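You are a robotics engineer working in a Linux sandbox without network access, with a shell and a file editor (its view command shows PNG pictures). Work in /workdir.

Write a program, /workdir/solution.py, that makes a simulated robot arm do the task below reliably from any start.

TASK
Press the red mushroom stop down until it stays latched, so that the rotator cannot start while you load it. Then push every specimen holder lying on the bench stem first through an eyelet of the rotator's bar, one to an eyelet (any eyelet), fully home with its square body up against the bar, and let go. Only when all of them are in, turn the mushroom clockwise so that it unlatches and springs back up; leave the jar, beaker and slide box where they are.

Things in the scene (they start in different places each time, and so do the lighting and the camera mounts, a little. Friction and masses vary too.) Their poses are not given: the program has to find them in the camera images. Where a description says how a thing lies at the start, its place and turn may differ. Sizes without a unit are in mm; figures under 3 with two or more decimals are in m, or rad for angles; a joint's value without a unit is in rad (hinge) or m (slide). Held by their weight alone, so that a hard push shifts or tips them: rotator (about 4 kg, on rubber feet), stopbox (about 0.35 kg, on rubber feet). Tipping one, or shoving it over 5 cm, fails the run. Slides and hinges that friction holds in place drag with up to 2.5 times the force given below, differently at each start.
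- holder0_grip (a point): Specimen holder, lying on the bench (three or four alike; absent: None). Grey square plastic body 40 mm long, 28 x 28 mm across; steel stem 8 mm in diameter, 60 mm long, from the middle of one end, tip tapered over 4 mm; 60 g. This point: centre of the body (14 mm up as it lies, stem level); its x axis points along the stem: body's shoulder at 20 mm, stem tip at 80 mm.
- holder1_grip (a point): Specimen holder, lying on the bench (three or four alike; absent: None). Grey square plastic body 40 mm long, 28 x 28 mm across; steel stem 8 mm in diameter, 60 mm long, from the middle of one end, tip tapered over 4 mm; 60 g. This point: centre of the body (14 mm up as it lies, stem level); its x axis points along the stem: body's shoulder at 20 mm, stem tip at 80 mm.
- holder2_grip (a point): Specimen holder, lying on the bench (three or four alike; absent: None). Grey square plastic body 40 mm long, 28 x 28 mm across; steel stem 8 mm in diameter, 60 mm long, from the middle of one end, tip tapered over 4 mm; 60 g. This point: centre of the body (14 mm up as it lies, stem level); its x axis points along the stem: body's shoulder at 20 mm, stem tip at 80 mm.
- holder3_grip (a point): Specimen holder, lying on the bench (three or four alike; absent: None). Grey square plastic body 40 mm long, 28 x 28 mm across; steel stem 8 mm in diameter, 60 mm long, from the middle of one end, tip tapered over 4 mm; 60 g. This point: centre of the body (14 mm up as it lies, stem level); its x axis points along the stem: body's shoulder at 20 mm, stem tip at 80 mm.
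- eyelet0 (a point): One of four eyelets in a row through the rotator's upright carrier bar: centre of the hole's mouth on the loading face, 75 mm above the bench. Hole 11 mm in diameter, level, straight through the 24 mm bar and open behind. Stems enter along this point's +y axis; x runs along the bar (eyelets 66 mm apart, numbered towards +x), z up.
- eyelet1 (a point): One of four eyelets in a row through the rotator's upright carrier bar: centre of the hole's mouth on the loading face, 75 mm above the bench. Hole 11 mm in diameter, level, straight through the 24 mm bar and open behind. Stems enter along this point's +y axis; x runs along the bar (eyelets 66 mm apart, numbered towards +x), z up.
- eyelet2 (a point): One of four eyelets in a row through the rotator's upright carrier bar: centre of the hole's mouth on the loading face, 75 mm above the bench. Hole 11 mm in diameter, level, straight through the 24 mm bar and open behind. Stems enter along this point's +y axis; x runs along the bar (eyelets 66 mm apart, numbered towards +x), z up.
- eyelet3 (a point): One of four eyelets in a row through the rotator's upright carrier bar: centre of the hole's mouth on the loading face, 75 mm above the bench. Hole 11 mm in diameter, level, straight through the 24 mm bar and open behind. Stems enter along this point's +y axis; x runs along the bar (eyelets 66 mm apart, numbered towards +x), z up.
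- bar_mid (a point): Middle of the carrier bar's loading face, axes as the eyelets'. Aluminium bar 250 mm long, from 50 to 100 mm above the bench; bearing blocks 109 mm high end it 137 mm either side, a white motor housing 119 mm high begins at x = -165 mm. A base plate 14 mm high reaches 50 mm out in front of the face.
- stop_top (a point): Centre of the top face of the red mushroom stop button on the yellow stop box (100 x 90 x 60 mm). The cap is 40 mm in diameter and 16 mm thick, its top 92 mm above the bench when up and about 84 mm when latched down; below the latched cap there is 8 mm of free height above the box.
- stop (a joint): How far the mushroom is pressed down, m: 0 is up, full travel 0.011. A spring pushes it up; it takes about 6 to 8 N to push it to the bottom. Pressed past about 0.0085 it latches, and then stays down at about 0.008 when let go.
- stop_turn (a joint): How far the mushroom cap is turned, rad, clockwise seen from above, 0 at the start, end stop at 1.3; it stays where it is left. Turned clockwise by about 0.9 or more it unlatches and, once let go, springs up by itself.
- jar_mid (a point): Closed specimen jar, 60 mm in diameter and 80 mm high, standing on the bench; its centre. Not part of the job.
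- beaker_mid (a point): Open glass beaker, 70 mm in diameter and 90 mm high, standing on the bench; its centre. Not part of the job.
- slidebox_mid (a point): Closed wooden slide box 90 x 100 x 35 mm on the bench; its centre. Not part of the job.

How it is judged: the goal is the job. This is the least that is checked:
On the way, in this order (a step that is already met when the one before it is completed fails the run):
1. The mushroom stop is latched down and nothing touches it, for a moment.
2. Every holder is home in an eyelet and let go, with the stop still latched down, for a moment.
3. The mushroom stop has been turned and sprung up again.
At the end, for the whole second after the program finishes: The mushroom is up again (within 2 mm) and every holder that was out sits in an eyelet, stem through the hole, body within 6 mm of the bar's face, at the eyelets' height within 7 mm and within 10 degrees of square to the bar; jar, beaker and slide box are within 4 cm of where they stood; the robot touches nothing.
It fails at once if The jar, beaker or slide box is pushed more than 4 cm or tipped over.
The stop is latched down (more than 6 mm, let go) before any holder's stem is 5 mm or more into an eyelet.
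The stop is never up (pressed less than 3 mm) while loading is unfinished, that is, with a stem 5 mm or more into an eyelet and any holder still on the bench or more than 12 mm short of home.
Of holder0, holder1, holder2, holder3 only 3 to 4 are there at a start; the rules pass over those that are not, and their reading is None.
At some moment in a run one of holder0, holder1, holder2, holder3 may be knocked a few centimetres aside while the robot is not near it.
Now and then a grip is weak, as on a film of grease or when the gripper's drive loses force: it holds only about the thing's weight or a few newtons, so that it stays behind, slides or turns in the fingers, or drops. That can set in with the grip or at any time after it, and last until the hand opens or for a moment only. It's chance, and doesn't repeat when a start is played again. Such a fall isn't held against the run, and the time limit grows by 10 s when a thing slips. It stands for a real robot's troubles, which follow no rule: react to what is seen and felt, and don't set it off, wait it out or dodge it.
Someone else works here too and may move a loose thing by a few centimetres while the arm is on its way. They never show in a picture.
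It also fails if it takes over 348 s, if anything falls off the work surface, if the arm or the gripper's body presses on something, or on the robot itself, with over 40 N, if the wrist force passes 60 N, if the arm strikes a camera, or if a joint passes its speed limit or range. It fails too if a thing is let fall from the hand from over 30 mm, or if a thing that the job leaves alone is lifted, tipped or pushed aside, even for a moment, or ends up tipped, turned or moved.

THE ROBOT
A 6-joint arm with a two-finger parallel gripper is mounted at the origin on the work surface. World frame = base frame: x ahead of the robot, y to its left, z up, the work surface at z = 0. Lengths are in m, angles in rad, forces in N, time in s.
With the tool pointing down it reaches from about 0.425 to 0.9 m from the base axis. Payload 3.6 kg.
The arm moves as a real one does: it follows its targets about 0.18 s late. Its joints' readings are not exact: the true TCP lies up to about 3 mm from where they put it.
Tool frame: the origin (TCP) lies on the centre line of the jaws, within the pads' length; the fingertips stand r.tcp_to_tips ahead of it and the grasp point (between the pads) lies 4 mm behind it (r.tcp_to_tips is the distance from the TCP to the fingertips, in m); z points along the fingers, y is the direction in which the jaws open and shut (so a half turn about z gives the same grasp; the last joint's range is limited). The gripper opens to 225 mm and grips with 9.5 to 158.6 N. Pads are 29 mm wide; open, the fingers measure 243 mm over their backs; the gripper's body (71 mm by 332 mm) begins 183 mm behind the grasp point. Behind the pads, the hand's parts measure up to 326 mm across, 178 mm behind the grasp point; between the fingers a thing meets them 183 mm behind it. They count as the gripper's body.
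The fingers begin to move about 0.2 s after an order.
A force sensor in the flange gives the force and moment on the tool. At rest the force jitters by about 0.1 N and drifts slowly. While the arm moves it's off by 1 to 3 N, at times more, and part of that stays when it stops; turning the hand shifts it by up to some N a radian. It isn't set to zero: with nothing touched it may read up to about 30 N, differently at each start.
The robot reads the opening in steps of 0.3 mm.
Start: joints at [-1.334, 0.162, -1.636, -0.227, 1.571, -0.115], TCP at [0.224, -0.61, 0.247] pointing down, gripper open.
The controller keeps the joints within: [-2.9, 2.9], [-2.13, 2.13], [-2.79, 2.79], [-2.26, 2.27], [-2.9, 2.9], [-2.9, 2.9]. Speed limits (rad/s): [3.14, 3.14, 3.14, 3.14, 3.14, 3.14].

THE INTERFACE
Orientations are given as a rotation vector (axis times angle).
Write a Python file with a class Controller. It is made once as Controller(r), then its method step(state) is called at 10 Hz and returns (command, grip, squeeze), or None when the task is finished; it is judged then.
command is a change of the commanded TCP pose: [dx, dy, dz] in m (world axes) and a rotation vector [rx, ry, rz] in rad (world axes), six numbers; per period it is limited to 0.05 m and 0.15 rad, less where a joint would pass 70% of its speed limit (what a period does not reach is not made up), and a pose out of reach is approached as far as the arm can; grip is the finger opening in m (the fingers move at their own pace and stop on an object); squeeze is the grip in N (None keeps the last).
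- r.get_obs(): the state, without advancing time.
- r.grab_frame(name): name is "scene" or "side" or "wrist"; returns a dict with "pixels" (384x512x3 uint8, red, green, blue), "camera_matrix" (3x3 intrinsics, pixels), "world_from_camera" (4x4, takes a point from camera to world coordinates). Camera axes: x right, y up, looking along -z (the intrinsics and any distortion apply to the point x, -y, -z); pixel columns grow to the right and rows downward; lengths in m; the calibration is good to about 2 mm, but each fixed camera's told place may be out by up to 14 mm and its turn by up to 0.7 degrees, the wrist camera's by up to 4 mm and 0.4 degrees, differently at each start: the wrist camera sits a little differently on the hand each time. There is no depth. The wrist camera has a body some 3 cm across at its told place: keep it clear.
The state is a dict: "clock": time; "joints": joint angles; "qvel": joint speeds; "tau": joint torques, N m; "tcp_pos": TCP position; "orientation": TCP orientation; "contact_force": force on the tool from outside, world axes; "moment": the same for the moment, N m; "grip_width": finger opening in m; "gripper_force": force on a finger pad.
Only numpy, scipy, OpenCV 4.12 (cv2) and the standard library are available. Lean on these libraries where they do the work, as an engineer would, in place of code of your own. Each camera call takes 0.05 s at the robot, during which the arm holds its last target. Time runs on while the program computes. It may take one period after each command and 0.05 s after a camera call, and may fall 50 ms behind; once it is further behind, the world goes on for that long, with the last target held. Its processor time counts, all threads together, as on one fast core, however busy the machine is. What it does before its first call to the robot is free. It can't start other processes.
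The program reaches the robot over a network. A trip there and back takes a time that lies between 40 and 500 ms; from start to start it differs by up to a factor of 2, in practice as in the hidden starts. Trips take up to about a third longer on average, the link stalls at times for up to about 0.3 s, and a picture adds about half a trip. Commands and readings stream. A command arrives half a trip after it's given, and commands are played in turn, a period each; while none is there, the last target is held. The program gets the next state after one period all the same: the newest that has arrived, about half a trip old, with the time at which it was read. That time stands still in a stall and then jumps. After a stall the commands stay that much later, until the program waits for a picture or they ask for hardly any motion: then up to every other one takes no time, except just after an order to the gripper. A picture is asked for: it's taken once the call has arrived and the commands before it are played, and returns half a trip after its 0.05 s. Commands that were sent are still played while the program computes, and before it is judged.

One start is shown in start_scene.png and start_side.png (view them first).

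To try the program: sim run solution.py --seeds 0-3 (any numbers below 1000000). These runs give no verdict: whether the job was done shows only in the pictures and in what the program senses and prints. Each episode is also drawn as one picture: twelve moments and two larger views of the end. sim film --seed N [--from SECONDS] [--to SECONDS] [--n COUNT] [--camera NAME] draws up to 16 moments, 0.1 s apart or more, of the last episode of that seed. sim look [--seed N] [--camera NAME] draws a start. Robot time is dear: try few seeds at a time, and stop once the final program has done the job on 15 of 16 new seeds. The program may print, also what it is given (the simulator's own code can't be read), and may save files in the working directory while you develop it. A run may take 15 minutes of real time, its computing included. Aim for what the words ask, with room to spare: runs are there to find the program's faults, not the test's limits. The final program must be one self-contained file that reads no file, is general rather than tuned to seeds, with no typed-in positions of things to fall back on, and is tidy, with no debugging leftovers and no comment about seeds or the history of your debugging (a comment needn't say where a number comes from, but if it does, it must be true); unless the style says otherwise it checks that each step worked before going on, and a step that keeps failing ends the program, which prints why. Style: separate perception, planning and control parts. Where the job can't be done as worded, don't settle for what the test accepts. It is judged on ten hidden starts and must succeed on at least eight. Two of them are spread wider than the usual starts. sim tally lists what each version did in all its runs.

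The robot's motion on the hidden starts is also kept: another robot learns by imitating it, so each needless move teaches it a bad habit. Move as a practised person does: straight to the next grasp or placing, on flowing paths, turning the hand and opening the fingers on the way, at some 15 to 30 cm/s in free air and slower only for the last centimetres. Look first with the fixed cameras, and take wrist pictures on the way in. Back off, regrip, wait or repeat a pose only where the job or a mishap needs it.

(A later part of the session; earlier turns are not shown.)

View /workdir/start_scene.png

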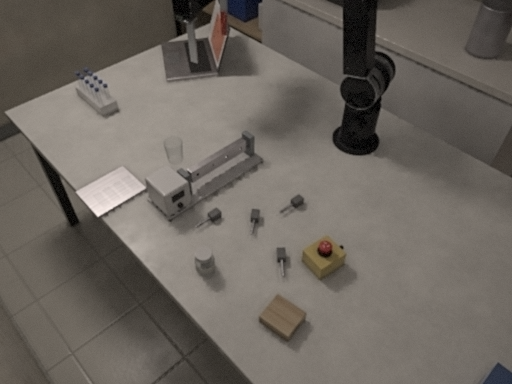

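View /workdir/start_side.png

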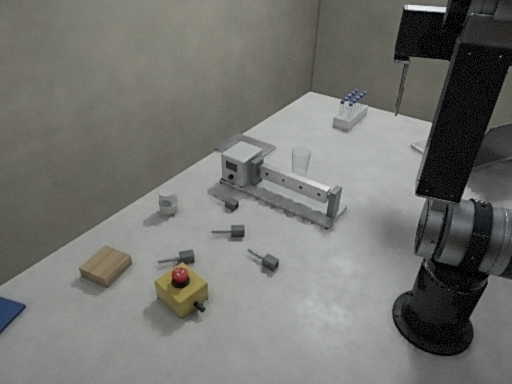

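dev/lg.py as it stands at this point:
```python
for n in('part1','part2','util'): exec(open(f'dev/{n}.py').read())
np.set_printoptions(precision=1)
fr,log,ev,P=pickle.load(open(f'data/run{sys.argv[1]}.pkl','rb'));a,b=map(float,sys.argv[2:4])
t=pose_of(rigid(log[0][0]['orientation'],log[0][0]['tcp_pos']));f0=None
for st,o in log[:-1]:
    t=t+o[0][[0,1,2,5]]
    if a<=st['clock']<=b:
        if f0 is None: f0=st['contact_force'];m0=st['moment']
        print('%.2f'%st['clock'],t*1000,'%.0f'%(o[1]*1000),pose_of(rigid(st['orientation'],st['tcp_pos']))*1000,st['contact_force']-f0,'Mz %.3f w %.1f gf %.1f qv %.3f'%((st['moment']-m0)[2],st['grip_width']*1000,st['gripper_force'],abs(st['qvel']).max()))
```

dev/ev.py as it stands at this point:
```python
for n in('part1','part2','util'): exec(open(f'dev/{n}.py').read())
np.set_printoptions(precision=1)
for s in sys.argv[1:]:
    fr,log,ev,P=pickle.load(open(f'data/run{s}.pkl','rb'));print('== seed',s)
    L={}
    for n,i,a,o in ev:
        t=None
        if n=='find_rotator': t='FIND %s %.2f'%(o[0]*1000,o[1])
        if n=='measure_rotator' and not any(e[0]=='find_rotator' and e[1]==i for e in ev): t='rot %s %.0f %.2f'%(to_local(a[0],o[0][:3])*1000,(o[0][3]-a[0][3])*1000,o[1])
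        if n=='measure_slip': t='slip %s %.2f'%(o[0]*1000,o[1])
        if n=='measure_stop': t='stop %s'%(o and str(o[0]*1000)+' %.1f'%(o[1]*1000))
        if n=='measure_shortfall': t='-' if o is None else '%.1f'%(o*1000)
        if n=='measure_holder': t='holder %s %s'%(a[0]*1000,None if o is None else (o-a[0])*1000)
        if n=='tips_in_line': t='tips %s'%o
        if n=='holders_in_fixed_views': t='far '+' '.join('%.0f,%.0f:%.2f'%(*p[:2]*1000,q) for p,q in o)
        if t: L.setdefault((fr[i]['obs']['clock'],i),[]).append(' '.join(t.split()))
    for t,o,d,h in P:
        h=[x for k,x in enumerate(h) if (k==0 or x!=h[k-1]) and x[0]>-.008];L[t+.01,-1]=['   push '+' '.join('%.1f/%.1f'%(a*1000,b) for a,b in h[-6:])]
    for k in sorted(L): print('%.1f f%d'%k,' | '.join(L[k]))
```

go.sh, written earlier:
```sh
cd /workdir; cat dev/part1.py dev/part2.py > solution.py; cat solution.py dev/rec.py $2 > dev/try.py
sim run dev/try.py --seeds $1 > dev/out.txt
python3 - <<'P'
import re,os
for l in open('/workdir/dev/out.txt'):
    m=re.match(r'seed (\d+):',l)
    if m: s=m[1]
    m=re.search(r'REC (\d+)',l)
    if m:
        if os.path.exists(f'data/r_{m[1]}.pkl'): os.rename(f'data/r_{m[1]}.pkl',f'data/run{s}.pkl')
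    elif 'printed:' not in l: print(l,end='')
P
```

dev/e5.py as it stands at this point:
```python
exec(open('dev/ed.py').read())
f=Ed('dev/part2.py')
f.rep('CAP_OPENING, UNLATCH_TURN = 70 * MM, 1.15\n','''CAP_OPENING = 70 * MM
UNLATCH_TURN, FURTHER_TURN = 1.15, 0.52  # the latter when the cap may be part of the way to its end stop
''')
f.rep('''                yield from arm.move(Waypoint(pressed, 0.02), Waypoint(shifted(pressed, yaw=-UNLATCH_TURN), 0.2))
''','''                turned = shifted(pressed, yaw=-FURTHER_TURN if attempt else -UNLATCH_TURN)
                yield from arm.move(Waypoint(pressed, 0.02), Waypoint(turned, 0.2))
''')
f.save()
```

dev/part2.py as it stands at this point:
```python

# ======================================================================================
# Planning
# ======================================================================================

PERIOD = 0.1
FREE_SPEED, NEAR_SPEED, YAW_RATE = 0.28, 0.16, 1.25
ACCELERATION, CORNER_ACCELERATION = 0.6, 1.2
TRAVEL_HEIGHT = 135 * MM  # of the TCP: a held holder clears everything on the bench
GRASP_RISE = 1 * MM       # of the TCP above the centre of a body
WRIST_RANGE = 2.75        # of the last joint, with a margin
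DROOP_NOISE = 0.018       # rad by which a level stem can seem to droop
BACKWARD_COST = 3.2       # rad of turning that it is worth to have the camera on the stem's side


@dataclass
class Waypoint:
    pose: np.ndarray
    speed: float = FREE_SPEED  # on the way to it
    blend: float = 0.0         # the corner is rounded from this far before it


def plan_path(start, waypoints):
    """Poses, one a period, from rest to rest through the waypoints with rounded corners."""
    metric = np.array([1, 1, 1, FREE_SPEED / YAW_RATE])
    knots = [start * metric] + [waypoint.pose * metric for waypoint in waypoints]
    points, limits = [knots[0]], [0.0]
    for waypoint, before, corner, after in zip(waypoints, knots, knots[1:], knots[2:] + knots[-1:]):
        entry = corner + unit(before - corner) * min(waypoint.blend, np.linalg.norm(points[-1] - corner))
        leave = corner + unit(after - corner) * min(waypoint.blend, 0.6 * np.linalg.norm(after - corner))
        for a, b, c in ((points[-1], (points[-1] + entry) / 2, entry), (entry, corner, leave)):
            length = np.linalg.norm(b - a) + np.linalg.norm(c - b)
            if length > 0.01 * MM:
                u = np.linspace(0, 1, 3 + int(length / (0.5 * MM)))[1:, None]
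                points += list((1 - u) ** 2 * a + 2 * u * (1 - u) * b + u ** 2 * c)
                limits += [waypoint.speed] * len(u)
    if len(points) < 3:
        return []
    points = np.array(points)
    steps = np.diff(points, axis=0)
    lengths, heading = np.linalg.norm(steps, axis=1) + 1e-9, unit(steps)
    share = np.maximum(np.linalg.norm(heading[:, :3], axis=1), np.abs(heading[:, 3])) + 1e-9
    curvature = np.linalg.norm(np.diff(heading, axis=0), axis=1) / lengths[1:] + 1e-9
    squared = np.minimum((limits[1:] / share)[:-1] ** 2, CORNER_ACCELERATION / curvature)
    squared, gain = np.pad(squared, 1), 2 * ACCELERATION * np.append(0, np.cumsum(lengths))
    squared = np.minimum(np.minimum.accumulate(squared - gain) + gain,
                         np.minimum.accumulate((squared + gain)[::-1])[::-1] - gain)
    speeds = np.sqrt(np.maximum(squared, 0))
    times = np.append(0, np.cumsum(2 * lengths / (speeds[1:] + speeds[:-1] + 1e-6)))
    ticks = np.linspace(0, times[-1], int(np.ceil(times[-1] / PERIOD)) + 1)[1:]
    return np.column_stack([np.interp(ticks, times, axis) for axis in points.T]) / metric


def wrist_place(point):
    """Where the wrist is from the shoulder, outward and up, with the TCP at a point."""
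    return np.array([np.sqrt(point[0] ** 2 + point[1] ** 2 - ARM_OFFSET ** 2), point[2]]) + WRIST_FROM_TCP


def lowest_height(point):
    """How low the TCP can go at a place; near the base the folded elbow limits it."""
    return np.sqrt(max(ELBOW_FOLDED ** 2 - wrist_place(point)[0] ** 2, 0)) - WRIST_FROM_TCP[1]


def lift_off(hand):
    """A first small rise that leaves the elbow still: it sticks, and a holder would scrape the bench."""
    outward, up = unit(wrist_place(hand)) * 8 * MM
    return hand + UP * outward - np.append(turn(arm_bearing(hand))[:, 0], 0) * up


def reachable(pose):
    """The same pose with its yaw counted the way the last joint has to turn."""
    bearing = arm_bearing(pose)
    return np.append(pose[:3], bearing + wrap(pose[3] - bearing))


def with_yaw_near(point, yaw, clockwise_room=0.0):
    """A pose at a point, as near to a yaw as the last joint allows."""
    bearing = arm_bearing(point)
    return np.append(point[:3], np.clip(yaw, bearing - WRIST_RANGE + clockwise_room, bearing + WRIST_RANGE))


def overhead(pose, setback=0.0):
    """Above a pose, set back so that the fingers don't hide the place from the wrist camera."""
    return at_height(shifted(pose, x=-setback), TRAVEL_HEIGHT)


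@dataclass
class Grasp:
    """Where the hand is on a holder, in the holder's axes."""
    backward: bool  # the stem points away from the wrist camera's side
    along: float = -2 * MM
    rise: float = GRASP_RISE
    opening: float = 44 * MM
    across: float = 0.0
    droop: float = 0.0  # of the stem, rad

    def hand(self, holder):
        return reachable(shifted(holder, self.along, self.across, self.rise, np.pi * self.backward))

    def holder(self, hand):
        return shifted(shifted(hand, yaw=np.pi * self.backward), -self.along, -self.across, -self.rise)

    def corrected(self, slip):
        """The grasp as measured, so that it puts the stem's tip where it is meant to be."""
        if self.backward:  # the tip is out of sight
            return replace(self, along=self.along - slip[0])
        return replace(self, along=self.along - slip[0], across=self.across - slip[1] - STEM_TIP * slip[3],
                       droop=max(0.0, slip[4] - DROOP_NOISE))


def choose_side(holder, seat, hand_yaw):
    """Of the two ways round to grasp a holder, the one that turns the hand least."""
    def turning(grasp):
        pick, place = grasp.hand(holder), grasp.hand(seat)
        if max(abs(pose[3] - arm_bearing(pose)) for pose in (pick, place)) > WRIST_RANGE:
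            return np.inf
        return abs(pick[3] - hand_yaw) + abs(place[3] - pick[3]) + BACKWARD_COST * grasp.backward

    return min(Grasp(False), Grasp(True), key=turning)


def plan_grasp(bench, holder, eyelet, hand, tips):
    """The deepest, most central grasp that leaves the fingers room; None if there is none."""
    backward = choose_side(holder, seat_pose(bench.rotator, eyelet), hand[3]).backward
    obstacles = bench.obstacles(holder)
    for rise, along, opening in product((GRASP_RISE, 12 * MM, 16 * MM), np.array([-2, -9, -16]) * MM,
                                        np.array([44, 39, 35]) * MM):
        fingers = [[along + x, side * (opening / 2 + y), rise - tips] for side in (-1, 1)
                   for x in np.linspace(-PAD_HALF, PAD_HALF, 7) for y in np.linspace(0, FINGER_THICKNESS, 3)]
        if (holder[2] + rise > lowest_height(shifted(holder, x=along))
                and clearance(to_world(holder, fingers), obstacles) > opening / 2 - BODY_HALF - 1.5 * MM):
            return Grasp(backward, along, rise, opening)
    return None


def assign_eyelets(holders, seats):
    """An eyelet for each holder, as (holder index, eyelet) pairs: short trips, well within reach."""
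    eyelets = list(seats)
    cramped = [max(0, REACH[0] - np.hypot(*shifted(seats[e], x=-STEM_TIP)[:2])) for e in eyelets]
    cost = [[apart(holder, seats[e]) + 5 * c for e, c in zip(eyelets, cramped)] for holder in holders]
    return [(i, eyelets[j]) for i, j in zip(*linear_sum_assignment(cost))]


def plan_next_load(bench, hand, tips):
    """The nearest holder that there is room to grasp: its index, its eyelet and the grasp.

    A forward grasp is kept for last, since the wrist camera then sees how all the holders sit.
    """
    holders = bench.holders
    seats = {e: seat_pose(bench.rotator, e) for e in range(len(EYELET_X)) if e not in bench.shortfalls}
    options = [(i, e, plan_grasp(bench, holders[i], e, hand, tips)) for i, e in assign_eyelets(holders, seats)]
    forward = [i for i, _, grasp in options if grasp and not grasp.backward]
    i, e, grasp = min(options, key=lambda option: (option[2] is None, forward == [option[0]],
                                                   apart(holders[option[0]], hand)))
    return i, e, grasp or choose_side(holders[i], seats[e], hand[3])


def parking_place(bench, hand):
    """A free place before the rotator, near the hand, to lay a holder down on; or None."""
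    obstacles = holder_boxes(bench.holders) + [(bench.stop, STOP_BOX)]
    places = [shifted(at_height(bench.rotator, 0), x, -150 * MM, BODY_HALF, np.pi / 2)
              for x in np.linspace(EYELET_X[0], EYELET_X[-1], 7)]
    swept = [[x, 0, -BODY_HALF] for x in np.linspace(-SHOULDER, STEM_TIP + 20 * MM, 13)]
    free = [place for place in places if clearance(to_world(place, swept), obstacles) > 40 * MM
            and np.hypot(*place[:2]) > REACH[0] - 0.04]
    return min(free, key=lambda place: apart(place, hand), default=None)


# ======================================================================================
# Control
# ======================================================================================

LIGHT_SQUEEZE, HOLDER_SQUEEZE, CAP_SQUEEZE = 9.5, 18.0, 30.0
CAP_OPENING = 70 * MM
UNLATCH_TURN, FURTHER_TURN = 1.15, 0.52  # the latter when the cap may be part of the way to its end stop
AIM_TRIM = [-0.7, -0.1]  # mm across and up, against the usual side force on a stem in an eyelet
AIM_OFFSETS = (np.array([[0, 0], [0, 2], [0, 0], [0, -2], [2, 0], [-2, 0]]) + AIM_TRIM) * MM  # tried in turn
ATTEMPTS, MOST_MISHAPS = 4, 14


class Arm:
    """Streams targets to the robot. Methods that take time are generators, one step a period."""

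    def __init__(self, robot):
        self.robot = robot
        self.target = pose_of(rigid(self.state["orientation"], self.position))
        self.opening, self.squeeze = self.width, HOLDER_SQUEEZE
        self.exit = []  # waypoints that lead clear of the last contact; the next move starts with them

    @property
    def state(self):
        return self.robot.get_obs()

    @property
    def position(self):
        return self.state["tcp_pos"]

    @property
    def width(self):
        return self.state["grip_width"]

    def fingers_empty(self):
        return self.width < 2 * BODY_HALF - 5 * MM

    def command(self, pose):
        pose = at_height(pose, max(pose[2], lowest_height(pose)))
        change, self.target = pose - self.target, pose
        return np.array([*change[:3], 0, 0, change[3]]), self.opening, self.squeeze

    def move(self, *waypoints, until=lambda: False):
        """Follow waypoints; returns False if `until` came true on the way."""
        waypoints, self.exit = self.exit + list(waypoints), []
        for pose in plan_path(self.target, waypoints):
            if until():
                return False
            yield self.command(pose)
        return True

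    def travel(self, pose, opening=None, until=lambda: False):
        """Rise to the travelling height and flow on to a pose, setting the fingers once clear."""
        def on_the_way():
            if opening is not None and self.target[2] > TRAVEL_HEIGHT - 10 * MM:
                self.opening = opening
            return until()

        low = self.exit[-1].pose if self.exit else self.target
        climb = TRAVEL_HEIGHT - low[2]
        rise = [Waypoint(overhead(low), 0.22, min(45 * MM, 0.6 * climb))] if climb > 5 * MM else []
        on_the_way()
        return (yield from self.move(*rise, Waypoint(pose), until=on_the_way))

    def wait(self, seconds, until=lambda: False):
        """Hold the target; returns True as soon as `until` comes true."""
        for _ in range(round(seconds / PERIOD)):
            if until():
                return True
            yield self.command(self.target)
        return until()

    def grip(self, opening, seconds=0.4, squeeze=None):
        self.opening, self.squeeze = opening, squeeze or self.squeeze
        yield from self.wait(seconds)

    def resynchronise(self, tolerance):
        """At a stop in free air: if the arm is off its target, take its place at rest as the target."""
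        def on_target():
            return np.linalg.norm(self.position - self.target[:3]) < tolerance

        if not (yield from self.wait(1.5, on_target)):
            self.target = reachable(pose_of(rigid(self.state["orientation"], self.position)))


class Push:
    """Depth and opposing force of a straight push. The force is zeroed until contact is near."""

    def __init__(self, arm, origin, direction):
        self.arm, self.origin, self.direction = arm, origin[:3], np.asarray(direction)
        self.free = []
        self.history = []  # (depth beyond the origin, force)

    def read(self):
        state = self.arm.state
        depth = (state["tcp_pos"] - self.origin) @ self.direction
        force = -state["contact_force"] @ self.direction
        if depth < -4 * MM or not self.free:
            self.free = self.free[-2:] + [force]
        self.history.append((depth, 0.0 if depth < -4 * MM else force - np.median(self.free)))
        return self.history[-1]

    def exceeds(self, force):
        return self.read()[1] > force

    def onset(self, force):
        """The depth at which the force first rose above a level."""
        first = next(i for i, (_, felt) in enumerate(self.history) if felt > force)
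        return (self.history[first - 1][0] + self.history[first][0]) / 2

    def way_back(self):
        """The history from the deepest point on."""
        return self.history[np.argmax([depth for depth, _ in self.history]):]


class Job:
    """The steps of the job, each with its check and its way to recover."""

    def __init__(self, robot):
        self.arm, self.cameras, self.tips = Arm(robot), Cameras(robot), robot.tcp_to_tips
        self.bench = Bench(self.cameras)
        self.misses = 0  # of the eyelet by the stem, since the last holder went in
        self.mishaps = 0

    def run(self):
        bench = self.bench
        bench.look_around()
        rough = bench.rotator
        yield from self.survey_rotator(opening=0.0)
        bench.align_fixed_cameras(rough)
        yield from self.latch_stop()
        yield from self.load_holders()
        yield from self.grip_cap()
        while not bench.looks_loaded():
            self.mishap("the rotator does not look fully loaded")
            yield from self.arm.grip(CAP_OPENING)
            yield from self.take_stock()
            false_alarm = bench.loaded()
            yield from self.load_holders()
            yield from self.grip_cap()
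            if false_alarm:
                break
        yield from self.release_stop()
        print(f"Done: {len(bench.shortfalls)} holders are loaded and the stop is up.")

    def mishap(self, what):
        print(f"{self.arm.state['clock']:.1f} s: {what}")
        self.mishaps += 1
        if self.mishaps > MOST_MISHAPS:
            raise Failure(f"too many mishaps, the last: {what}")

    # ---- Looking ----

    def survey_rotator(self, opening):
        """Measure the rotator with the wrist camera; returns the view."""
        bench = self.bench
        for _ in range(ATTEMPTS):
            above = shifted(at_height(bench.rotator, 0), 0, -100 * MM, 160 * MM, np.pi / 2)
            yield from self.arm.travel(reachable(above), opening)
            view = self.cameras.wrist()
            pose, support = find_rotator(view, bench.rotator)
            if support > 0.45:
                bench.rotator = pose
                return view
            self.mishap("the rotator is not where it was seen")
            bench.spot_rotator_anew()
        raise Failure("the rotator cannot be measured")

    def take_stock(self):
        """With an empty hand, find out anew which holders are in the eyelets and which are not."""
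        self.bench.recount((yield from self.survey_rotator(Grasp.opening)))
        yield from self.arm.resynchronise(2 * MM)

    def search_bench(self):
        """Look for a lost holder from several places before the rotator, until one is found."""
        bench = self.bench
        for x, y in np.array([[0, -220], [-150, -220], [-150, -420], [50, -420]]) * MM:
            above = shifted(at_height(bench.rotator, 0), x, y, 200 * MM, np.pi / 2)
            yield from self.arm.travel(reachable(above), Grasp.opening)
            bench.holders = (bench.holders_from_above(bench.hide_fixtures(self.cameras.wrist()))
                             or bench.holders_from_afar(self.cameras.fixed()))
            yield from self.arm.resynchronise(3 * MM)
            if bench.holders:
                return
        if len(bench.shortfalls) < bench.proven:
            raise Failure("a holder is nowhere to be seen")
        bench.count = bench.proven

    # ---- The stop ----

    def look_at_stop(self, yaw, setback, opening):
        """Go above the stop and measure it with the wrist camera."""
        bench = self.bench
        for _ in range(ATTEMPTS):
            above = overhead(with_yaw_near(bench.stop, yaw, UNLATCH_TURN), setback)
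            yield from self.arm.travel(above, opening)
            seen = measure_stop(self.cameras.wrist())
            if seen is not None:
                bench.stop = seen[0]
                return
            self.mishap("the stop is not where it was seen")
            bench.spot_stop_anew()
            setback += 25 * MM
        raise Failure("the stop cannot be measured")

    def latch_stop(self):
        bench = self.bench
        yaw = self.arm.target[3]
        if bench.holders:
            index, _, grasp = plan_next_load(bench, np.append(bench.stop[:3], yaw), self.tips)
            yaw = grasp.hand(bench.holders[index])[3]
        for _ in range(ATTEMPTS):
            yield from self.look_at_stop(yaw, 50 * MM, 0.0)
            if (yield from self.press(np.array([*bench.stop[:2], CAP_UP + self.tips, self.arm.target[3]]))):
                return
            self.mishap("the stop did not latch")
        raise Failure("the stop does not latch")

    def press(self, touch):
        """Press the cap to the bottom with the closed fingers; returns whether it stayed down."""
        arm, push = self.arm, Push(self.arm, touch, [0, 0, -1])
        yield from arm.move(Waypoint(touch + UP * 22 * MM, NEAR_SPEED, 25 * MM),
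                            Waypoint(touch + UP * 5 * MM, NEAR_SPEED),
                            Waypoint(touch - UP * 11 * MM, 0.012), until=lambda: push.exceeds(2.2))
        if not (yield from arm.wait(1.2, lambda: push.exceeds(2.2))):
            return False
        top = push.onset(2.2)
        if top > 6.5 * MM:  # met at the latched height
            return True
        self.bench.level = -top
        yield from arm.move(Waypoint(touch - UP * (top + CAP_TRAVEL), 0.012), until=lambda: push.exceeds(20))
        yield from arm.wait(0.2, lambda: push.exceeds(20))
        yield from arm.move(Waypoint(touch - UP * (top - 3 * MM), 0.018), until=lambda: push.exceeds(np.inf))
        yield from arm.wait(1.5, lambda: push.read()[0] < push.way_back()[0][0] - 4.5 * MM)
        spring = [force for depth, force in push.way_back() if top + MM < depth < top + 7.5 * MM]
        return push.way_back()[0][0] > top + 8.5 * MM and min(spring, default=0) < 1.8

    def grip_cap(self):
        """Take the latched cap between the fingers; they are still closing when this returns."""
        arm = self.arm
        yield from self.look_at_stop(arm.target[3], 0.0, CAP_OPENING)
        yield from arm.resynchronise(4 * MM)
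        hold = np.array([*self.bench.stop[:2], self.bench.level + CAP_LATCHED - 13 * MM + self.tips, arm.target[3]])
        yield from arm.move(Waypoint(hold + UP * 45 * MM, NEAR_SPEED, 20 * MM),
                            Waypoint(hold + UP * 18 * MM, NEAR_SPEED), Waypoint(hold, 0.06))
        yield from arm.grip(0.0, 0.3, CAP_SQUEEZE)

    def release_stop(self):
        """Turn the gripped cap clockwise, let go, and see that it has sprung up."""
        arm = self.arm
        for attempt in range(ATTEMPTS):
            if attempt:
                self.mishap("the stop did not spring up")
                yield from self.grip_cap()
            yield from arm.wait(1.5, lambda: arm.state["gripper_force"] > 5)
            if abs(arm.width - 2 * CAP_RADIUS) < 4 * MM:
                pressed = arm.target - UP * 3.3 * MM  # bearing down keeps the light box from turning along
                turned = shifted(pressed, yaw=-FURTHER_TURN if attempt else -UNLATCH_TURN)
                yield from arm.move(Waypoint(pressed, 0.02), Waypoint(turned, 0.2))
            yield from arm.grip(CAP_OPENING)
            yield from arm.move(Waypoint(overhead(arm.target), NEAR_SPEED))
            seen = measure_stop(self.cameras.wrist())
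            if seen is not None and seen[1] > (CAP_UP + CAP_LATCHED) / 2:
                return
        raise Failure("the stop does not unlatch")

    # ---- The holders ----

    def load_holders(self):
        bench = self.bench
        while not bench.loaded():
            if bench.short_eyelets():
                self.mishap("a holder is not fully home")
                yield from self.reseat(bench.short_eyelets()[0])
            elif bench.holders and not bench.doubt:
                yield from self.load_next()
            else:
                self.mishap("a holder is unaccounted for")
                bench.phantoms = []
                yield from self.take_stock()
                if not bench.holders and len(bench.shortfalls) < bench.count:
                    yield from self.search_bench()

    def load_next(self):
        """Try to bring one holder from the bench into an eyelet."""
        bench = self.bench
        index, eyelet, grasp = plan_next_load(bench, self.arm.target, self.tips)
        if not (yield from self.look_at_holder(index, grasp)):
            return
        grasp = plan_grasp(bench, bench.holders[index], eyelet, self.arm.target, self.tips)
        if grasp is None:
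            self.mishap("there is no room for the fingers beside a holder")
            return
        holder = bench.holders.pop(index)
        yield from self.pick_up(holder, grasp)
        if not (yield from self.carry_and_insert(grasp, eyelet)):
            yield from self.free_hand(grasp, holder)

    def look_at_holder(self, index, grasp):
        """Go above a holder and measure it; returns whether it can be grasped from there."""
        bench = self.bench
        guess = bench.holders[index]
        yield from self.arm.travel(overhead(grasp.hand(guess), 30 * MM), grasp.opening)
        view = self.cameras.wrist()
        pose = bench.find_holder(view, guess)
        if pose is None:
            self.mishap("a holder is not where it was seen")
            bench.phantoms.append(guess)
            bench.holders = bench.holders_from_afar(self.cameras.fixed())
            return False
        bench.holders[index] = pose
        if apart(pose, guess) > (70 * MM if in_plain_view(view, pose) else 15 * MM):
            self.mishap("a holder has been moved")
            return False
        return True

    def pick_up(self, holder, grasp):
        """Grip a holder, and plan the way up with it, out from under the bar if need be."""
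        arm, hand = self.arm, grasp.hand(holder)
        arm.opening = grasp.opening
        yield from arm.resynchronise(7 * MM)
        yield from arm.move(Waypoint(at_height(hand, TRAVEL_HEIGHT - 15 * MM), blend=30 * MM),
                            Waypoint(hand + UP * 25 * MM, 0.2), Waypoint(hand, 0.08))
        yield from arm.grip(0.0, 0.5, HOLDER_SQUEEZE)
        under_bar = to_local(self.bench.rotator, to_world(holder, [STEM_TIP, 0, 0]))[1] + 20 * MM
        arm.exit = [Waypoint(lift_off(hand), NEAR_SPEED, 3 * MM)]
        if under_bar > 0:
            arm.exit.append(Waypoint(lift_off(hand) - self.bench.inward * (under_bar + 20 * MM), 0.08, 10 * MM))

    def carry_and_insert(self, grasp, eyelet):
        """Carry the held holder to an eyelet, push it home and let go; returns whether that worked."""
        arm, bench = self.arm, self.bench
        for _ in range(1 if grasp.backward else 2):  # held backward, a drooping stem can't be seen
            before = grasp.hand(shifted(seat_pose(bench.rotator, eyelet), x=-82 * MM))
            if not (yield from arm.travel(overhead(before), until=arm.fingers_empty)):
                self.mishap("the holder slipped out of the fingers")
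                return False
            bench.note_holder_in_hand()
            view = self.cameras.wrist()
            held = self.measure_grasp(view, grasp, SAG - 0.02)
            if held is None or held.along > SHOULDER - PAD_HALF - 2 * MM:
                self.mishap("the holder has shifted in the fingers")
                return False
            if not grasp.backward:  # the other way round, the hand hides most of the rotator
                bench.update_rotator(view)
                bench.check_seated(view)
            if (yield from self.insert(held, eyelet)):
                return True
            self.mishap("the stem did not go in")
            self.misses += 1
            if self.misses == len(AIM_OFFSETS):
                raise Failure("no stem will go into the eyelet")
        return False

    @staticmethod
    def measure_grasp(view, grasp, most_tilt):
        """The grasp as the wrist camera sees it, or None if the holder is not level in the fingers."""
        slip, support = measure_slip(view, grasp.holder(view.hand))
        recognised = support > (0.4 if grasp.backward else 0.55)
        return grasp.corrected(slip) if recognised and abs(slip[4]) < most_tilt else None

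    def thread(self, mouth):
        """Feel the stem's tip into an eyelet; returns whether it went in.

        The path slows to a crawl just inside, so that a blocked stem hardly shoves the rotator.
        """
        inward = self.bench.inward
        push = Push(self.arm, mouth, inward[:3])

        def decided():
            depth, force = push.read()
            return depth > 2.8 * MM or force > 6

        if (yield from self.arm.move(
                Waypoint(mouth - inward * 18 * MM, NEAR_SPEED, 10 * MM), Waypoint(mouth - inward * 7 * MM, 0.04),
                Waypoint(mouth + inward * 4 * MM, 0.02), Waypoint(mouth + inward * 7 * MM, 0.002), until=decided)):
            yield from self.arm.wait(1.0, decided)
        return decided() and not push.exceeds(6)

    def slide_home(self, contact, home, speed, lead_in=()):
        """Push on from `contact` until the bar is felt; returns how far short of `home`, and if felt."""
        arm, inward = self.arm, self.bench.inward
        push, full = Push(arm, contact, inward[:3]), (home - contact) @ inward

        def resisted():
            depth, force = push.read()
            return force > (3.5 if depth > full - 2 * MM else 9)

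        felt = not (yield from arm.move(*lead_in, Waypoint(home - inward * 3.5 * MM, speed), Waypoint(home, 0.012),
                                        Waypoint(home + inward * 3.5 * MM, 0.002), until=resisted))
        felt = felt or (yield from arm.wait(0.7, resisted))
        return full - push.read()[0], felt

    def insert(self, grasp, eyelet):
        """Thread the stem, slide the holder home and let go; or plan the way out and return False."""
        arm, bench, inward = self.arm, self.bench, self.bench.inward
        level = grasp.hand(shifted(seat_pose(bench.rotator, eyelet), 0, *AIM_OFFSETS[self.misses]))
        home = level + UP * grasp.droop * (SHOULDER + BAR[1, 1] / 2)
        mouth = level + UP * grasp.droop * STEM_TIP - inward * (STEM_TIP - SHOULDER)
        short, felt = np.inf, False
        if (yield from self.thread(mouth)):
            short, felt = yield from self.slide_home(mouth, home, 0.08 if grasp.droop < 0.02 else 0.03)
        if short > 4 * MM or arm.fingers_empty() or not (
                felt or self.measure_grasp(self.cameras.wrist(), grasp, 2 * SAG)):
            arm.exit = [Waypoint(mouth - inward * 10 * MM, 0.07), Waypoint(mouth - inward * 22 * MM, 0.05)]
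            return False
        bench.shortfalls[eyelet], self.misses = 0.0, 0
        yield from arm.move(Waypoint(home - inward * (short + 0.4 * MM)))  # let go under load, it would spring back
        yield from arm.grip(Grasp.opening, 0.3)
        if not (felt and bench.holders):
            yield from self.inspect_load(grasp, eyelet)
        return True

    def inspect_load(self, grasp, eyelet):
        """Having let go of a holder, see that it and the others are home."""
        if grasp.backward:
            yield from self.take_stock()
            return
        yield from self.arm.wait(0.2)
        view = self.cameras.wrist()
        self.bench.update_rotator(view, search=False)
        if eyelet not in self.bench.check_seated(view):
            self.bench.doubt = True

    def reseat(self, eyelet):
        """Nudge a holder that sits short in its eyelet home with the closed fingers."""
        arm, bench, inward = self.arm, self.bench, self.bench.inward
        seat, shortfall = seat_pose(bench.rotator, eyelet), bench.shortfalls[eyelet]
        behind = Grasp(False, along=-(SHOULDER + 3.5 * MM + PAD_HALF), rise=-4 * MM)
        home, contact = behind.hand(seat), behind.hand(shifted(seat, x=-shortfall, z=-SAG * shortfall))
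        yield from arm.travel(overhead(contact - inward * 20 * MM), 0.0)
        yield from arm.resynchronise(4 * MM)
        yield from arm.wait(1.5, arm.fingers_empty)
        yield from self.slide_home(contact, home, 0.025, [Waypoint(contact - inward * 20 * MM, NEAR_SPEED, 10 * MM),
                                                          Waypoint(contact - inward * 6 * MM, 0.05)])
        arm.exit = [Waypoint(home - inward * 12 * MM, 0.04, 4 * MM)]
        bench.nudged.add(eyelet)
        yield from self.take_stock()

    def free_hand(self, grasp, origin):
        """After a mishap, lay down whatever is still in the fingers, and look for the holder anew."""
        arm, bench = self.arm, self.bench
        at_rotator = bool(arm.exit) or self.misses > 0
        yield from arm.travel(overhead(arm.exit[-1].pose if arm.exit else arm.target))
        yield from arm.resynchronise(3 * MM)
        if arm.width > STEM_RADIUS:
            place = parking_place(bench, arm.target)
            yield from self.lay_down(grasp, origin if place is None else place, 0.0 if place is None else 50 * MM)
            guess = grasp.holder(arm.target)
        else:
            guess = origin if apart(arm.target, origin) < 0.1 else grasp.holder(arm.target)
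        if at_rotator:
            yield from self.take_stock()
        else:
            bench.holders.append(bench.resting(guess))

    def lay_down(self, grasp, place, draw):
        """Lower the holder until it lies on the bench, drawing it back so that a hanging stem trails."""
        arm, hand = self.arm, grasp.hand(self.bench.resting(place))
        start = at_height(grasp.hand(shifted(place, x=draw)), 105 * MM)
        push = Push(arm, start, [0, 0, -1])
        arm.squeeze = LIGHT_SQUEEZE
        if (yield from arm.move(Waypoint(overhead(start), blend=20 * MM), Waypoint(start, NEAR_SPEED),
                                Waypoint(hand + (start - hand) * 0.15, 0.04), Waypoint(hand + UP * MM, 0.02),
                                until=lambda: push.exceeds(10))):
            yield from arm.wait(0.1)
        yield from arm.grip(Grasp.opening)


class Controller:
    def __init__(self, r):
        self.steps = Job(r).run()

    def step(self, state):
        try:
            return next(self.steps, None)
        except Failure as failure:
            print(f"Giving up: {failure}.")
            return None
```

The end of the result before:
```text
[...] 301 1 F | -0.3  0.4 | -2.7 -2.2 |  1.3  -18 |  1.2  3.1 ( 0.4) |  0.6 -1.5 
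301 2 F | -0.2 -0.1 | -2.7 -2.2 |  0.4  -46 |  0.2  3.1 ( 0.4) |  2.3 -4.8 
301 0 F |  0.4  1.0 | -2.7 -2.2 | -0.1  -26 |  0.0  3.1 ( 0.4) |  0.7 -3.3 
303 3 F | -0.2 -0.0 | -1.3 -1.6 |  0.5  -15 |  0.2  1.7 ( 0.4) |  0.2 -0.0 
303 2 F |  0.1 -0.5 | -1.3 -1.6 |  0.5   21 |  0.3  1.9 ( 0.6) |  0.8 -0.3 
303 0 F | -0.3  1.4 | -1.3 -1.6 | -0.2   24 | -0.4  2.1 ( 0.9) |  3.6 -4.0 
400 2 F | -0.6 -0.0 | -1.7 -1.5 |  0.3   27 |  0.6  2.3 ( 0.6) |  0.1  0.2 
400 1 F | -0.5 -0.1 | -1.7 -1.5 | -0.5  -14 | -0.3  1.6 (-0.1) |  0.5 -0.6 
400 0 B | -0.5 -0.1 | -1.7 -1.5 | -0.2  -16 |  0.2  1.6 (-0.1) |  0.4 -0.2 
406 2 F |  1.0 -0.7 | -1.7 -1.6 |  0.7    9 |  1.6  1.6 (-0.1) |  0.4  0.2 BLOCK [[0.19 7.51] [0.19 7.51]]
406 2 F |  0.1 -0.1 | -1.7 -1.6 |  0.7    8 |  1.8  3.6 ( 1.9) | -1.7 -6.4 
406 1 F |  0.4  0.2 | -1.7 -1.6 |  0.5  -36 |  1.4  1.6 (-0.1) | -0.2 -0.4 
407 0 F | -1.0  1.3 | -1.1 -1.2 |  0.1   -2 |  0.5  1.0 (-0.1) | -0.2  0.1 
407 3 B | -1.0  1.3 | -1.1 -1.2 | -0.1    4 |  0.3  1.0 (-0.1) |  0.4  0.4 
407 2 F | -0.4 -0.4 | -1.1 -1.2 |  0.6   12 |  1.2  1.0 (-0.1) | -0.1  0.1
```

```bash
cd /workdir && python3 dev/lg.py 406 17.6 19.5; python3 dev/lg.py 406 21.4 22.6; python3 dev/ev.py 406 | cut -c1-170 | head -12
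```

```text
17.65 [  403.7  -194.5    79.7 -1544.7] 0 [  404.1  -187.5   134.1 -1542.5] [0. 0. 0.] Mz 0.000 w 28.0 gf 18.0 qv 0.045
17.75 [  403.8  -200.5    75.9 -1544.8] 0 [  405.4  -188.8   131.5 -1543.5] [ 0.7 -0.5  2.9] Mz 0.002 w 28.0 gf 18.0 qv 0.285
17.86 [  403.9  -204.5    75.9 -1544.8] 0 [  405.6  -190.2   122.  -1545.7] [ 0.5  0.  -1.9] Mz 0.023 w 28.0 gf 18.0 qv 0.423
17.96 [  403.9  -206.8    75.9 -1544.8] 0 [  405.3  -191.4   110.1 -1548.2] [-0.8  0.7  0.4] Mz -0.010 w 28.0 gf 18.0 qv 0.559
18.05 [  404.   -208.8    75.9 -1544.8] 0 [  405.   -192.8    97.7 -1551.4] [-0.9  0.9 -0.4] Mz 0.012 w 28.0 gf 18.0 qv 0.583
18.15 [  404.   -210.7    75.9 -1544.8] 0 [  404.3  -195.4    86.2 -1553.2] [-0.7  0.1 -2.8] Mz 0.007 w 28.0 gf 18.0 qv 0.390
18.23 [  404.1  -212.7    75.9 -1544.8] 0 [  404.2  -198.8    80.9 -1552.6] [-0.4 -0.2 -2.2] Mz 0.022 w 28.0 gf 18.0 qv 0.221
18.28 [  404.1  -214.7    75.9 -1544.8] 0 [  404.2  -200.9    79.2 -1551. ] [ 0.  -0.7 -1.8] Mz 0.026 w 28.0 gf 18.0 qv 0.145
18.45 [  404.2  -216.3    75.9 -1544.8] 0 [  404.   -205.9    76.9 -1547.9] [-0.3  0.4 -0.7] Mz 0.037 w 28.0 gf 18.0 qv 0.057
18.54 [  404.2  -216.5    75.9 -1544.8] 0 [  403.3  -207.5    76.  -1546.9] [-0.2  0.1 -1.2] Mz 0.051 w 28.0 gf 18.0 qv 0.048
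18.65 [  404.2  -216.7    75.9 -1544.8] 0 [  402.4  -209.     74.9 -1546.1] [ 0.5  0.6 -0.7] Mz 0.027 w 28.0 gf 18.0 qv 0.041
18.75 [  404.2  -216.9    75.9 -1544.8] 0 [  401.4  -210.2    73.9 -1545.6] [ 0.   0.2 -0.8] Mz 0.036 w 28.0 gf 18.0 qv 0.037
18.86 [  404.1  -214.1    75.9 -1544.8] 0 [  401.5  -212.1    73.8 -1545.2] [-0.3  7.7 -0.7] Mz 0.021 w 28.0 gf 18.0 qv 0.034
18.96 [  403.9  -207.4    75.9 -1544.8] 0 [  402.9  -214.7    75.1 -1544.8] [ 1.3  0.6 -0.3] Mz 0.080 w 28.0 gf 18.0 qv 0.032
19.05 [  403.8  -201.1    75.9 -1544.8] 0 [  403.5  -215.9    75.7 -1545. ] [ 0.2  0.3 -0.6] Mz 0.045 w 28.0 gf 18.0 qv 0.013
19.15 [  403.6  -196.2    75.9 -1544.8] 0 [  403.8  -216.6    76.  -1545.2] [-0.2 -0.2 -0.8] Mz 0.005 w 28.0 gf 18.0 qv 0.009
19.26 [  403.5  -191.4    75.9 -1544.8] 0 [  403.9  -216.7    76.1 -1545.1] [-0.5 -0.3 -0.7] Mz 0.012 w 28.0 gf 18.0 qv 0.002
19.35 [  403.5  -189.9    77.8 -1544.8] 0 [  404.1  -216.2    76.1 -1543.6] [-1.1 -1.9 -0.7] Mz -0.005 w 28.0 gf 18.0 qv 0.052
19.45 [  403.5  -189.9    85.7 -1544.8] 0 [  406.   -213.     77.3 -1543. ] [ 0.5 -1.3 -0.2] Mz -0.002 w 28.0 gf 18.0 qv 0.130
21.49 [  403.8  -209.8    77.9 -1540.9] 0 [  406.8  -194.1    91.1 -1544.8] [0. 0. 0.] Mz 0.000 w 28.0 gf 18.0 qv 0.380
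21.57 [  403.8  -211.8    77.9 -1540.9] 0 [  406.6  -196.9    86.1 -1544. ] [-0.9 -0.8  1.1] Mz 0.038 w 28.0 gf 18.0 qv 0.232
21.62 [  403.9  -213.8    77.9 -1540.9] 0 [  406.3  -199.4    83.7 -1542.5] [-0.3 -1.2  1.7] Mz 0.008 w 28.0 gf 18.0 qv 0.142
21.77 [  404.   -215.2    77.9 -1540.9] 0 [  405.1  -204.5    80.4 -1541.6] [ 0.3 -1.5  1.9] Mz 0.017 w 28.0 gf 18.0 qv 0.060
21.89 [  404.   -215.4    77.9 -1540.9] 0 [  403.8  -206.9    78.8 -1541.6] [-0.  -1.3  1.9] Mz 0.032 w 28.0 gf 18.0 qv 0.047
21.98 [  404.   -215.6    77.9 -1540.9] 0 [  402.8  -208.4    77.6 -1541.6] [-0.4 -1.6  1.4] Mz 0.007 w 28.0 gf 18.0 qv 0.042
22.04 [  404.   -215.8    77.9 -1540.9] 0 [  402.2  -209.2    77.  -1541.6] [-0.1 -2.   1.4] Mz 0.024 w 28.0 gf 18.0 qv 0.040
22.11 [  404.   -216.     77.9 -1540.9] 0 [  401.4  -210.     76.2 -1541.5] [ 0.4 -2.3  1.9] Mz 0.013 w 28.0 gf 18.0 qv 0.037
22.29 [  404.   -216.2    77.9 -1540.9] 0 [  401.9  -213.3    76.5 -1541.2] [ 0.3 -1.5  1.7] Mz 0.070 w 28.0 gf 18.0 qv 0.029
22.39 [  404.1  -219.1    77.9 -1540.9] 0 [  402.8  -214.7    77.3 -1541.1] [ 1.  -1.6  1.5] Mz 0.071 w 28.0 gf 18.0 qv 0.018
22.49 [  404.3  -226.5    77.9 -1540.9] 0 [  403.3  -215.4    77.8 -1540.8] [ 1.  -1.9 -0.5] Mz 0.157 w 28.0 gf 18.0 qv 0.011
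22.59 [  404.5  -234.3    77.9 -1540.9] 0 [  403.5  -215.8    77.9 -1540.8] [ 1.7 -1.3 -1.6] Mz 0.149 w 28.0 gf 18.0 qv 0.008
== seed 406
1.1 f2 far 560,227:0.68 490,127:0.61 487,-138:0.57 715,-20:0.53
4.3 f3 FIND [ 440.9 -290.9 -1.7 -3113.9] 0.68
7.4 f4 stop [471.2 314.1 0. 488. ] 93.0
7.4 f-1    push 12.0/6.5 12.6/9.1 12.5/4.5 11.2/5.0 8.5/0.1 5.6/0.7
12.5 f5 holder [ 559. 232.5 12.4 -441.2] [-11.4 -11.9 -0. 71.5]
17.3 f6 slip [-0.5 0.8 0.8 -1.5 9.3] 0.96 | rot [ 1. 1.6 -0.7] -2 0.52 | - | - | - | -
17.3 f-1    push -6.0/0.0 -4.4/0.0 -2.9/0.4 -1.7/0.1 0.2/7.5
20.6 f7 slip [-0.6 0.8 0.9 -1.5 7.8] 1.00 | rot [-0.3 -1.3 0.5] 4 0.73 | - | - | - | -
20.6 f-1    push -6.3/0.0 -3.9/-0.1 -2.5/-0.4 -1.7/-0.8 -0.9/-1.0 2.4/-0.3
22.4 f-1    push 53.8/1.3 57.2/2.4 58.5/2.2 59.7/2.2 60.1/2.3 60.3/9.2
27.9 f8 holder [ 485.9 -132.4 12.4 1069.6] [ -8.3 -16.1 -0. 145.2]
```

```bash
cd /workdir && python3 - <<'E'
exec(open('dev/ed.py').read())
f=Ed('dev/part2.py')
f.rep('''so that a blocked stem hardly shoves the rotator.
''','''so that a blocked stem hardly shoves the rotator.
        A force that passes at once is only the tip brushing the rim.
''')
f.rep('''        def decided():
            depth, force = push.read()
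            return depth > 2.8 * MM or force > 6
''','''        def entered():
            depth, force = push.read()
            return depth > 2.8 * MM and force < BLOCKED_FORCE

        def decided():
            return entered() or all(force > BLOCKED_FORCE for _, force in push.history[-4:])
''')
f.rep('return decided() and not push.exceeds(6)','return entered()')
f.rep('CAP_OPENING = 70','BLOCKED_FORCE = 6.0\nCAP_OPENING = 70')
f.save()
E
cat > dev/x_aim.py <<'E'

# fault injection: mis-aim the second stem once
_n={'thread':0};_th=Job.thread
def _thread(s,m):
    _n['thread']+=1
    return _th(s,m-UP*7*MM*(_n['thread']==2))
Job.thread=_thread
E
bash dev/go.sh 406 dev/x_aim.py; bash dev/go.sh 407; python3 dev/ev.py 406 407 | cut -c1-170; python3 dev/c3.py 407 406 303 301 203 202 | grep -A4 -v "^    \| 0 0\." | cut -c1-150
```

```text
seed 406: ran (78.25 s, 0.72 s of it while the program computed)
  peaks (forces smoothed over 0.04 s; joint_speed as a share of its limit): {'wrist_N': 16.26, 'joint_speed': 0.55}; upsets: ['holder3 knocked at 38.9 s']
    31.6 s: the stem did not go in
    61.6 s: a holder is unaccounted for
    63.5 s: a holder is not fully home
    Done: 4 holders are loaded and the stop is up.
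seed 406 drawn, picture: /workdir/pics/film_81_406.png
1 run
seed 407: ran (77.06 s, 2.5 s of it while the program computed)
  peaks (forces smoothed over 0.04 s; joint_speed as a share of its limit): {'wrist_N': 13.58, 'joint_speed': 0.49}; upsets: ['holder2 knocked at 46.0 s']
    49.0 s: the rotator does not look fully loaded
    53.4 s: a holder is not fully home
    64.0 s: the rotator does not look fully loaded
    Done: 3 holders are loaded and the stop is up.
seed 407 drawn, picture: /workdir/pics/film_82_407.png
1 run
== seed 406
1.1 f2 far 560,227:0.68 490,127:0.61 487,-138:0.57 715,-20:0.53
4.1 f3 FIND [ 440.8 -290.9 -1.8 -3113.9] 0.68
7.3 f4 stop [471.2 314. 0. 487.7] 93.2
7.3 f-1    push 12.2/5.3 12.6/9.9 12.5/4.5 11.4/3.8 8.7/0.3 5.8/0.5
12.3 f5 holder [ 558.9 232.5 12.1 -441.2] [-11.5 -11.8 -0. 70.7]
17.2 f6 slip [-0.5 0.7 0.9 -0.6 10.8] 0.96 | rot [ 0.9 1.6 -0.6] -2 0.52 | - | - | - | -
17.2 f-1    push -7.9/0.0 -4.8/0.0 -3.5/0.5 -2.0/0.9 0.4/1.5
18.9 f-1    push 36.7/0.7 38.0/0.3 55.4/-1.2 57.6/-0.6 58.8/-0.1 59.1/9.3
24.1 f7 holder [ 485.9 -132.5 12.1 1069.6] [ -7.6 -15.7 -0. 148.3]
29.6 f8 slip [-0.5 0.8 0.7 3. 25.3] 0.95 | rot [0. 0.3 1. ] -0 0.62 | - | - | 0.0 | -
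29.6 f-1    push -2.2/0.1 -1.1/0.8 0.2/6.7 0.5/11.5 0.6/13.3 0.6/14.2
33.4 f9 slip [-0.5 0.7 0.7 2.3 32.5] 0.95 | rot [-0.7 0. 0.5] 6 0.67 | - | - | -0.5 | -
33.4 f-1    push -7.9/0.0 -5.4/0.0 -3.9/-0.3 -2.2/-0.5 -1.1/0.4 1.5/0.8
35.2 f-1    push 50.6/-2.4 54.6/-1.5 57.4/-1.0 58.6/-0.6 59.6/-0.6 60.0/3.6
40.1 f10 holder [ 489.2 133.1 12.1 2386.2] [ -2.8 -13.8 -0. 12. ]
45.3 f11 slip [ 0.7 -0. 0.1 -2.3 -30. ] 1.00
45.3 f-1    push -7.7/0.0 -4.7/0.0 -3.5/0.7 -2.3/0.9 -0.6/0.5
47.0 f-1    push 44.4/-0.1 50.6/-1.3 55.3/-1.3 57.2/5.6 57.2/6.3 57.5/11.3
51.7 f12 holder [ 713.7 -14.6 12.1 1099.6] [ -6.8 -12. -0. 92.3]
57.1 f13 slip [ -0.2 0.7 0.3 2.5 -33.8] 1.00 | rot [0.2 1.7 1.3] -1 0.60 | - | -0.5 | - | 0.0
57.1 f-1    push -5.2/0.0 -3.8/0.0 -1.7/0.1 0.1/-0.1 2.4/0.5
58.9 f-1    push 49.7/-1.0 53.2/0.4 56.0/0.1 57.8/0.2 59.3/0.9 60.0/3.7
61.6 f14 rot [0.5 0.6 0.7] 3 0.47 | 1.5 | 0.5 | - | 0.5
63.3 f15 FIND [ 439.7 -293.2 -1.7 -3108.1] 0.74 | 1.5 | 0.5 | 26.0 | 0.0
64.5 f-1    push 17.3/1.9 19.2/1.4 21.6/1.7 23.6/1.4 24.9/0.9 25.6/3.8
69.0 f16 FIND [ 441.2 -293.2 -1.5 -3108.8] 0.78 | 0.0 | 0.5 | 0.5 | 0.0
71.8 f17 stop [468.1 312.2 0. 494. ] 82.0
73.4 f18 tips True
76.8 f19 stop [468.4 311. 0. 466.4] 92.8
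== seed 407
1.1 f2 far 642,161:0.64 538,109:0.60 482,69:0.51
4.8 f3 FIND [ 555.8 -199.1 -1.1 -3109.6] 0.78
7.6 f4 stop [524.9 313. 0. 53.6] 93.0
7.6 f-1    push 12.3/5.4 12.8/10.7 12.7/6.0 11.5/3.8 8.7/0.6 6.5/0.6
13.1 f5 holder [ 643.1 169.7 11.9 -1757.9] [ 2.5 -12.2 -0. 60. ]
17.1 f6 slip [ 0.8 0.6 1. -4.9 -1.2] 1.00 | rot [-0.9 1.3 1.3] -0 0.61 | - | - | - | -
17.2 f-1    push -6.2/0.0 -4.3/0.0 -1.1/0.1 1.3/0.1 2.5/0.2
19.0 f-1    push 56.9/-1.0 58.3/-0.5 59.4/-1.0 60.3/-0.7 60.5/3.1 60.5/3.9
23.8 f7 holder [ 483.7 77.6 11.9 2296.2] [ -1.3 -10.5 -0. -19.1]
29.0 f8 slip [ 1.1 -0.2 -0.1 -2.9 6.2] 0.84
29.0 f-1    push -7.4/0.0 -5.0/0.0 -3.4/0.6 -2.0/-0.2 -0.1/0.2 1.5/1.5
30.7 f-1    push 36.2/1.3 43.9/-0.8 50.8/-0.6 54.4/-0.7 56.8/8.4 57.0/13.1
35.8 f9 holder [ 539.7 117.7 11.9 -845.4] [ 6.3 -15. -0. 29.7]
39.9 f10 slip [-1.5 0.6 0.5 -2.1 5.5] 0.96 | rot [-0.1 0. -1.6] 4 0.63 | -0.5 | - | - | 0.0
39.9 f-1    push -6.0/0.0 -4.7/0.0 -3.3/0.4 -0.6/0.6 0.9/0.5 2.5/2.6
41.7 f-1    push 51.1/-1.6 55.2/-1.0 57.6/-1.2 58.8/-1.6 59.8/-1.1 60.2/5.5
44.4 f11 rot [0.6 0.1 0. ] 0 0.65 | -1.5 | - | -0.5 | -0.5
47.3 f12 stop [521.4 311.3 0. 49.7] 83.9
49.0 f13 tips False
52.2 f14 FIND [ 556.4 -200.7 -1. -3105.2] 0.63 | -0.5 | - | 7.0 | 0.0 | holder [ 406.4 -167.5 25.9 157.1] None
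53.1 f16 far
54.4 f-1    push -1.8/-0.7 0.2/1.5 2.7/0.1 4.6/0.5 6.1/1.4 6.8/7.3
58.0 f17 FIND [ 556.2 -200.9 -1.2 -3106.3] 0.76 | 1.0 | - | -0.5 | -0.5
59.0 f19 far
61.9 f20 stop [521.4 311.4 0. 51.6] 84.3
63.4 f21 tips True
63.7 f22 far 694,216:0.30
67.0 f23 FIND [ 556.5 -200.8 -1. -3105. ] 0.64 | 2.5 | - | 0.0 | 0.0 | holder [ 415.6 -166. 25.9 60. ] None
68.0 f25 far
70.7 f26 stop [521.5 311.5 0. 50.7] 84.3
75.7 f27 stop [522. 311.1 0. 70.3] 91.4
407 13 0.32 0.76
    -1 [-1. -0.  1.  3.  5.  8. 11. 15. 19. 22. 26. 28. 29. 28. 26. 23. 20. 19. 18. 16. 14. 10.  7.  6.]
    16 [-0. -0. -1. -1. -0. -0. -0. -0. -0. -0. -0. -0.  0.  1.  1.  1.  1.  1.  0.  0.  1.  2.  3.  3.]
    4 [-0. -0. -0. -0. -0. -0.  0.  1.  2.  4.  5.  7.  9. 12. 14. 16. 18. 19. 19. 18. 18. 17. 17. 17.]
    -1 [ 1.  1.  2.  4.  6.  8. 11. 16. 20. 25. 29. 31. 31. 31. 30. 30. 29. 27. 24. 21. 19. 17. 16. 15.]
407 21 0.32 0.73
    -2 [ 2.  2.  3.  4.  6.  8. 11. 15. 19. 22. 25. 26. 27. 27. 26. 24. 22. 20. 19. 18. 16. 13. 10.  9.]
    16 [ 1.  1.  1.  1.  1.  1.  1.  1.  2.  2.  2.  2.  1.  1.  1.  1.  1.  0. -0. -1. -1. -2. -2. -2.]
    -2 [ 2.  2.  3.  4.  6.  9. 14. 19. 23. 26. 27. 26. 25. 24. 23. 23. 23. 22. 21. 20. 20. 19. 18. 17.]
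    -2 [-0.  0.  2.  3.  6.  8. 12. 17. 22. 27. 30. 30. 29. 27. 27. 26. 26. 26. 25. 23. 21. 19. 17. 16.]
--
406 18 0.29 0.74
    -1 [ 1.  2.  3.  4.  7. 10. 15. 23. 32. 41. 49. 53. 51. 48. 44. 42. 40. 36. 30. 22. 14.  8.  3.  1.]
    0 [ 5.  5.  6.  7. 10. 14. 21. 29. 37. 45. 52. 58. 65. 71. 76. 77. 72. 64. 55. 45. 36. 28. 20. 18.]
    -2 [ 5.  5.  6.  8. 11. 17. 24. 32. 39. 43. 44. 44. 45. 47. 51. 53. 51. 46. 39. 32. 27. 22. 18. 17.]
    -2 [ 5.  6.  8. 12. 18. 26. 37. 49. 60. 68. 70. 67. 63. 61. 59. 56. 51. 42. 32. 22. 14.  8.  4.  3.]
--
303 12 0.29 0.66
    0 [-5. -5. -5. -5. -4. -2.  2.  6.  8.  9.  9.  7.  6.  4.  3.  3.  2.  1. -0. -1. -1. -0.  1.  2.]
    -8 [ 72.  68.  56.  45.  35.  25.  15.   5.  -7. -20. -32. -42. -50. -55. -60. -63. -66. -67. -65. -61. -54. -47. -39. -36.]
    -4 [10. 11. 15. 21. 28. 35. 42. 49. 54. 58. 59. 58. 56. 55. 54. 51. 46. 39. 31. 24. 17. 11.  7.  5.]
    -4 [10. 11. 15. 19. 25. 32. 40. 46. 49. 48. 46. 44. 43. 44. 43. 41. 37. 31. 25. 20. 16. 12.  8.  7.]
303 24 0.26 0.67
    0 [ 0.  0.  1.  2.  4.  7. 12. 19. 26. 32. 37. 41. 44. 48. 50. 50. 49. 46. 41. 36. 29. 22. 16. 13.]
    16 [ 0. -0. -0. -0. -0. -0. -0. -0.  0.  1.  1.  2.  2.  3.  3.  2.  2.  1.  1.  2.  2.  2.  2.  2.]
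    -2 [ 9. 10. 14. 18. 23. 29. 38. 48. 60. 71. 76. 75. 69. 64. 62. 62. 61. 57. 47. 36. 24. 15.  8.  6.]
    -2 [ 2.  2.  4.  6. 10. 16. 24. 35. 47. 56. 60. 60. 57. 55. 55. 55. 54. 49. 41. 31. 22. 15.  9.  7.]
--
301 13 0.36 0.75
    0 [-1. -0.  0.  1.  3.  5.  8. 12. 16. 20. 23. 26. 27. 28. 28. 27. 26. 27. 29. 30. 31. 32. 34. 35.]
    0 [ 2.  2.  2.  2.  3.  4.  6.  9. 13. 17. 21. 23. 24. 25. 25. 25. 24. 23. 22. 21. 20. 19. 18. 17.]
    -1 [-1. -1.  0.  2.  4.  6.  8. 11. 15. 18. 20. 21. 22. 22. 23. 24. 25. 25. 25. 26. 27. 28. 28. 28.]
    16 [1. 1. 1. 1. 2. 2. 2. 2. 2. 2. 2. 2. 1. 1. 1. 1. 1. 1. 1. 2. 2. 1. 0. 0.]
--
203 18 0.38 0.87
    -2 [ 4.  5.  8. 12. 16. 21. 25. 30. 35. 41. 47. 53. 58. 58. 54. 48. 41. 36. 32. 27. 21. 13.  7.  5.]
    -2 [ 2.  3.  6. 10. 14. 18. 23. 28. 35. 43. 50. 54. 54. 51. 48. 46. 44. 41. 36. 29. 21. 13.  8.  5.]
    -3 [ 2.  3.  5.  7. 10. 13. 17. 22. 27. 30. 31. 30. 29. 28. 28. 27. 25. 23. 20. 17. 15. 12.  9.  7.]
    -1 [ 2.  2.  4.  6.  8. 11. 13. 16. 19. 23. 27. 31. 33. 32. 31. 29. 27. 25. 22. 19. 15. 11.  8.  7.]
--
202 21 0.29 0.77
    -1 [-0.  1.  3.  5.  9. 14. 19. 26. 32. 35. 37. 39. 41. 45. 48. 49. 49. 47. 46. 44. 40. 34. 26. 23.]
    1 [ 4.  4.  6.  8. 11. 13. 15. 18. 22. 27. 33. 41. 49. 55. 57. 56. 55. 55. 57. 57. 55. 49. 41. 39.]
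    -4 [ 5.  6. 10. 14. 18. 21. 23. 25. 28. 32. 36. 41. 44. 44. 43. 41. 40. 39. 37. 33. 28. 23. 18. 17.]
    -1 [ 3.  4.  8. 13. 21. 29. 37. 44. 51. 60. 73. 86. 93. 92. 86. 81. 81. 83. 84. 83. 77. 70. 63. 60.]
```

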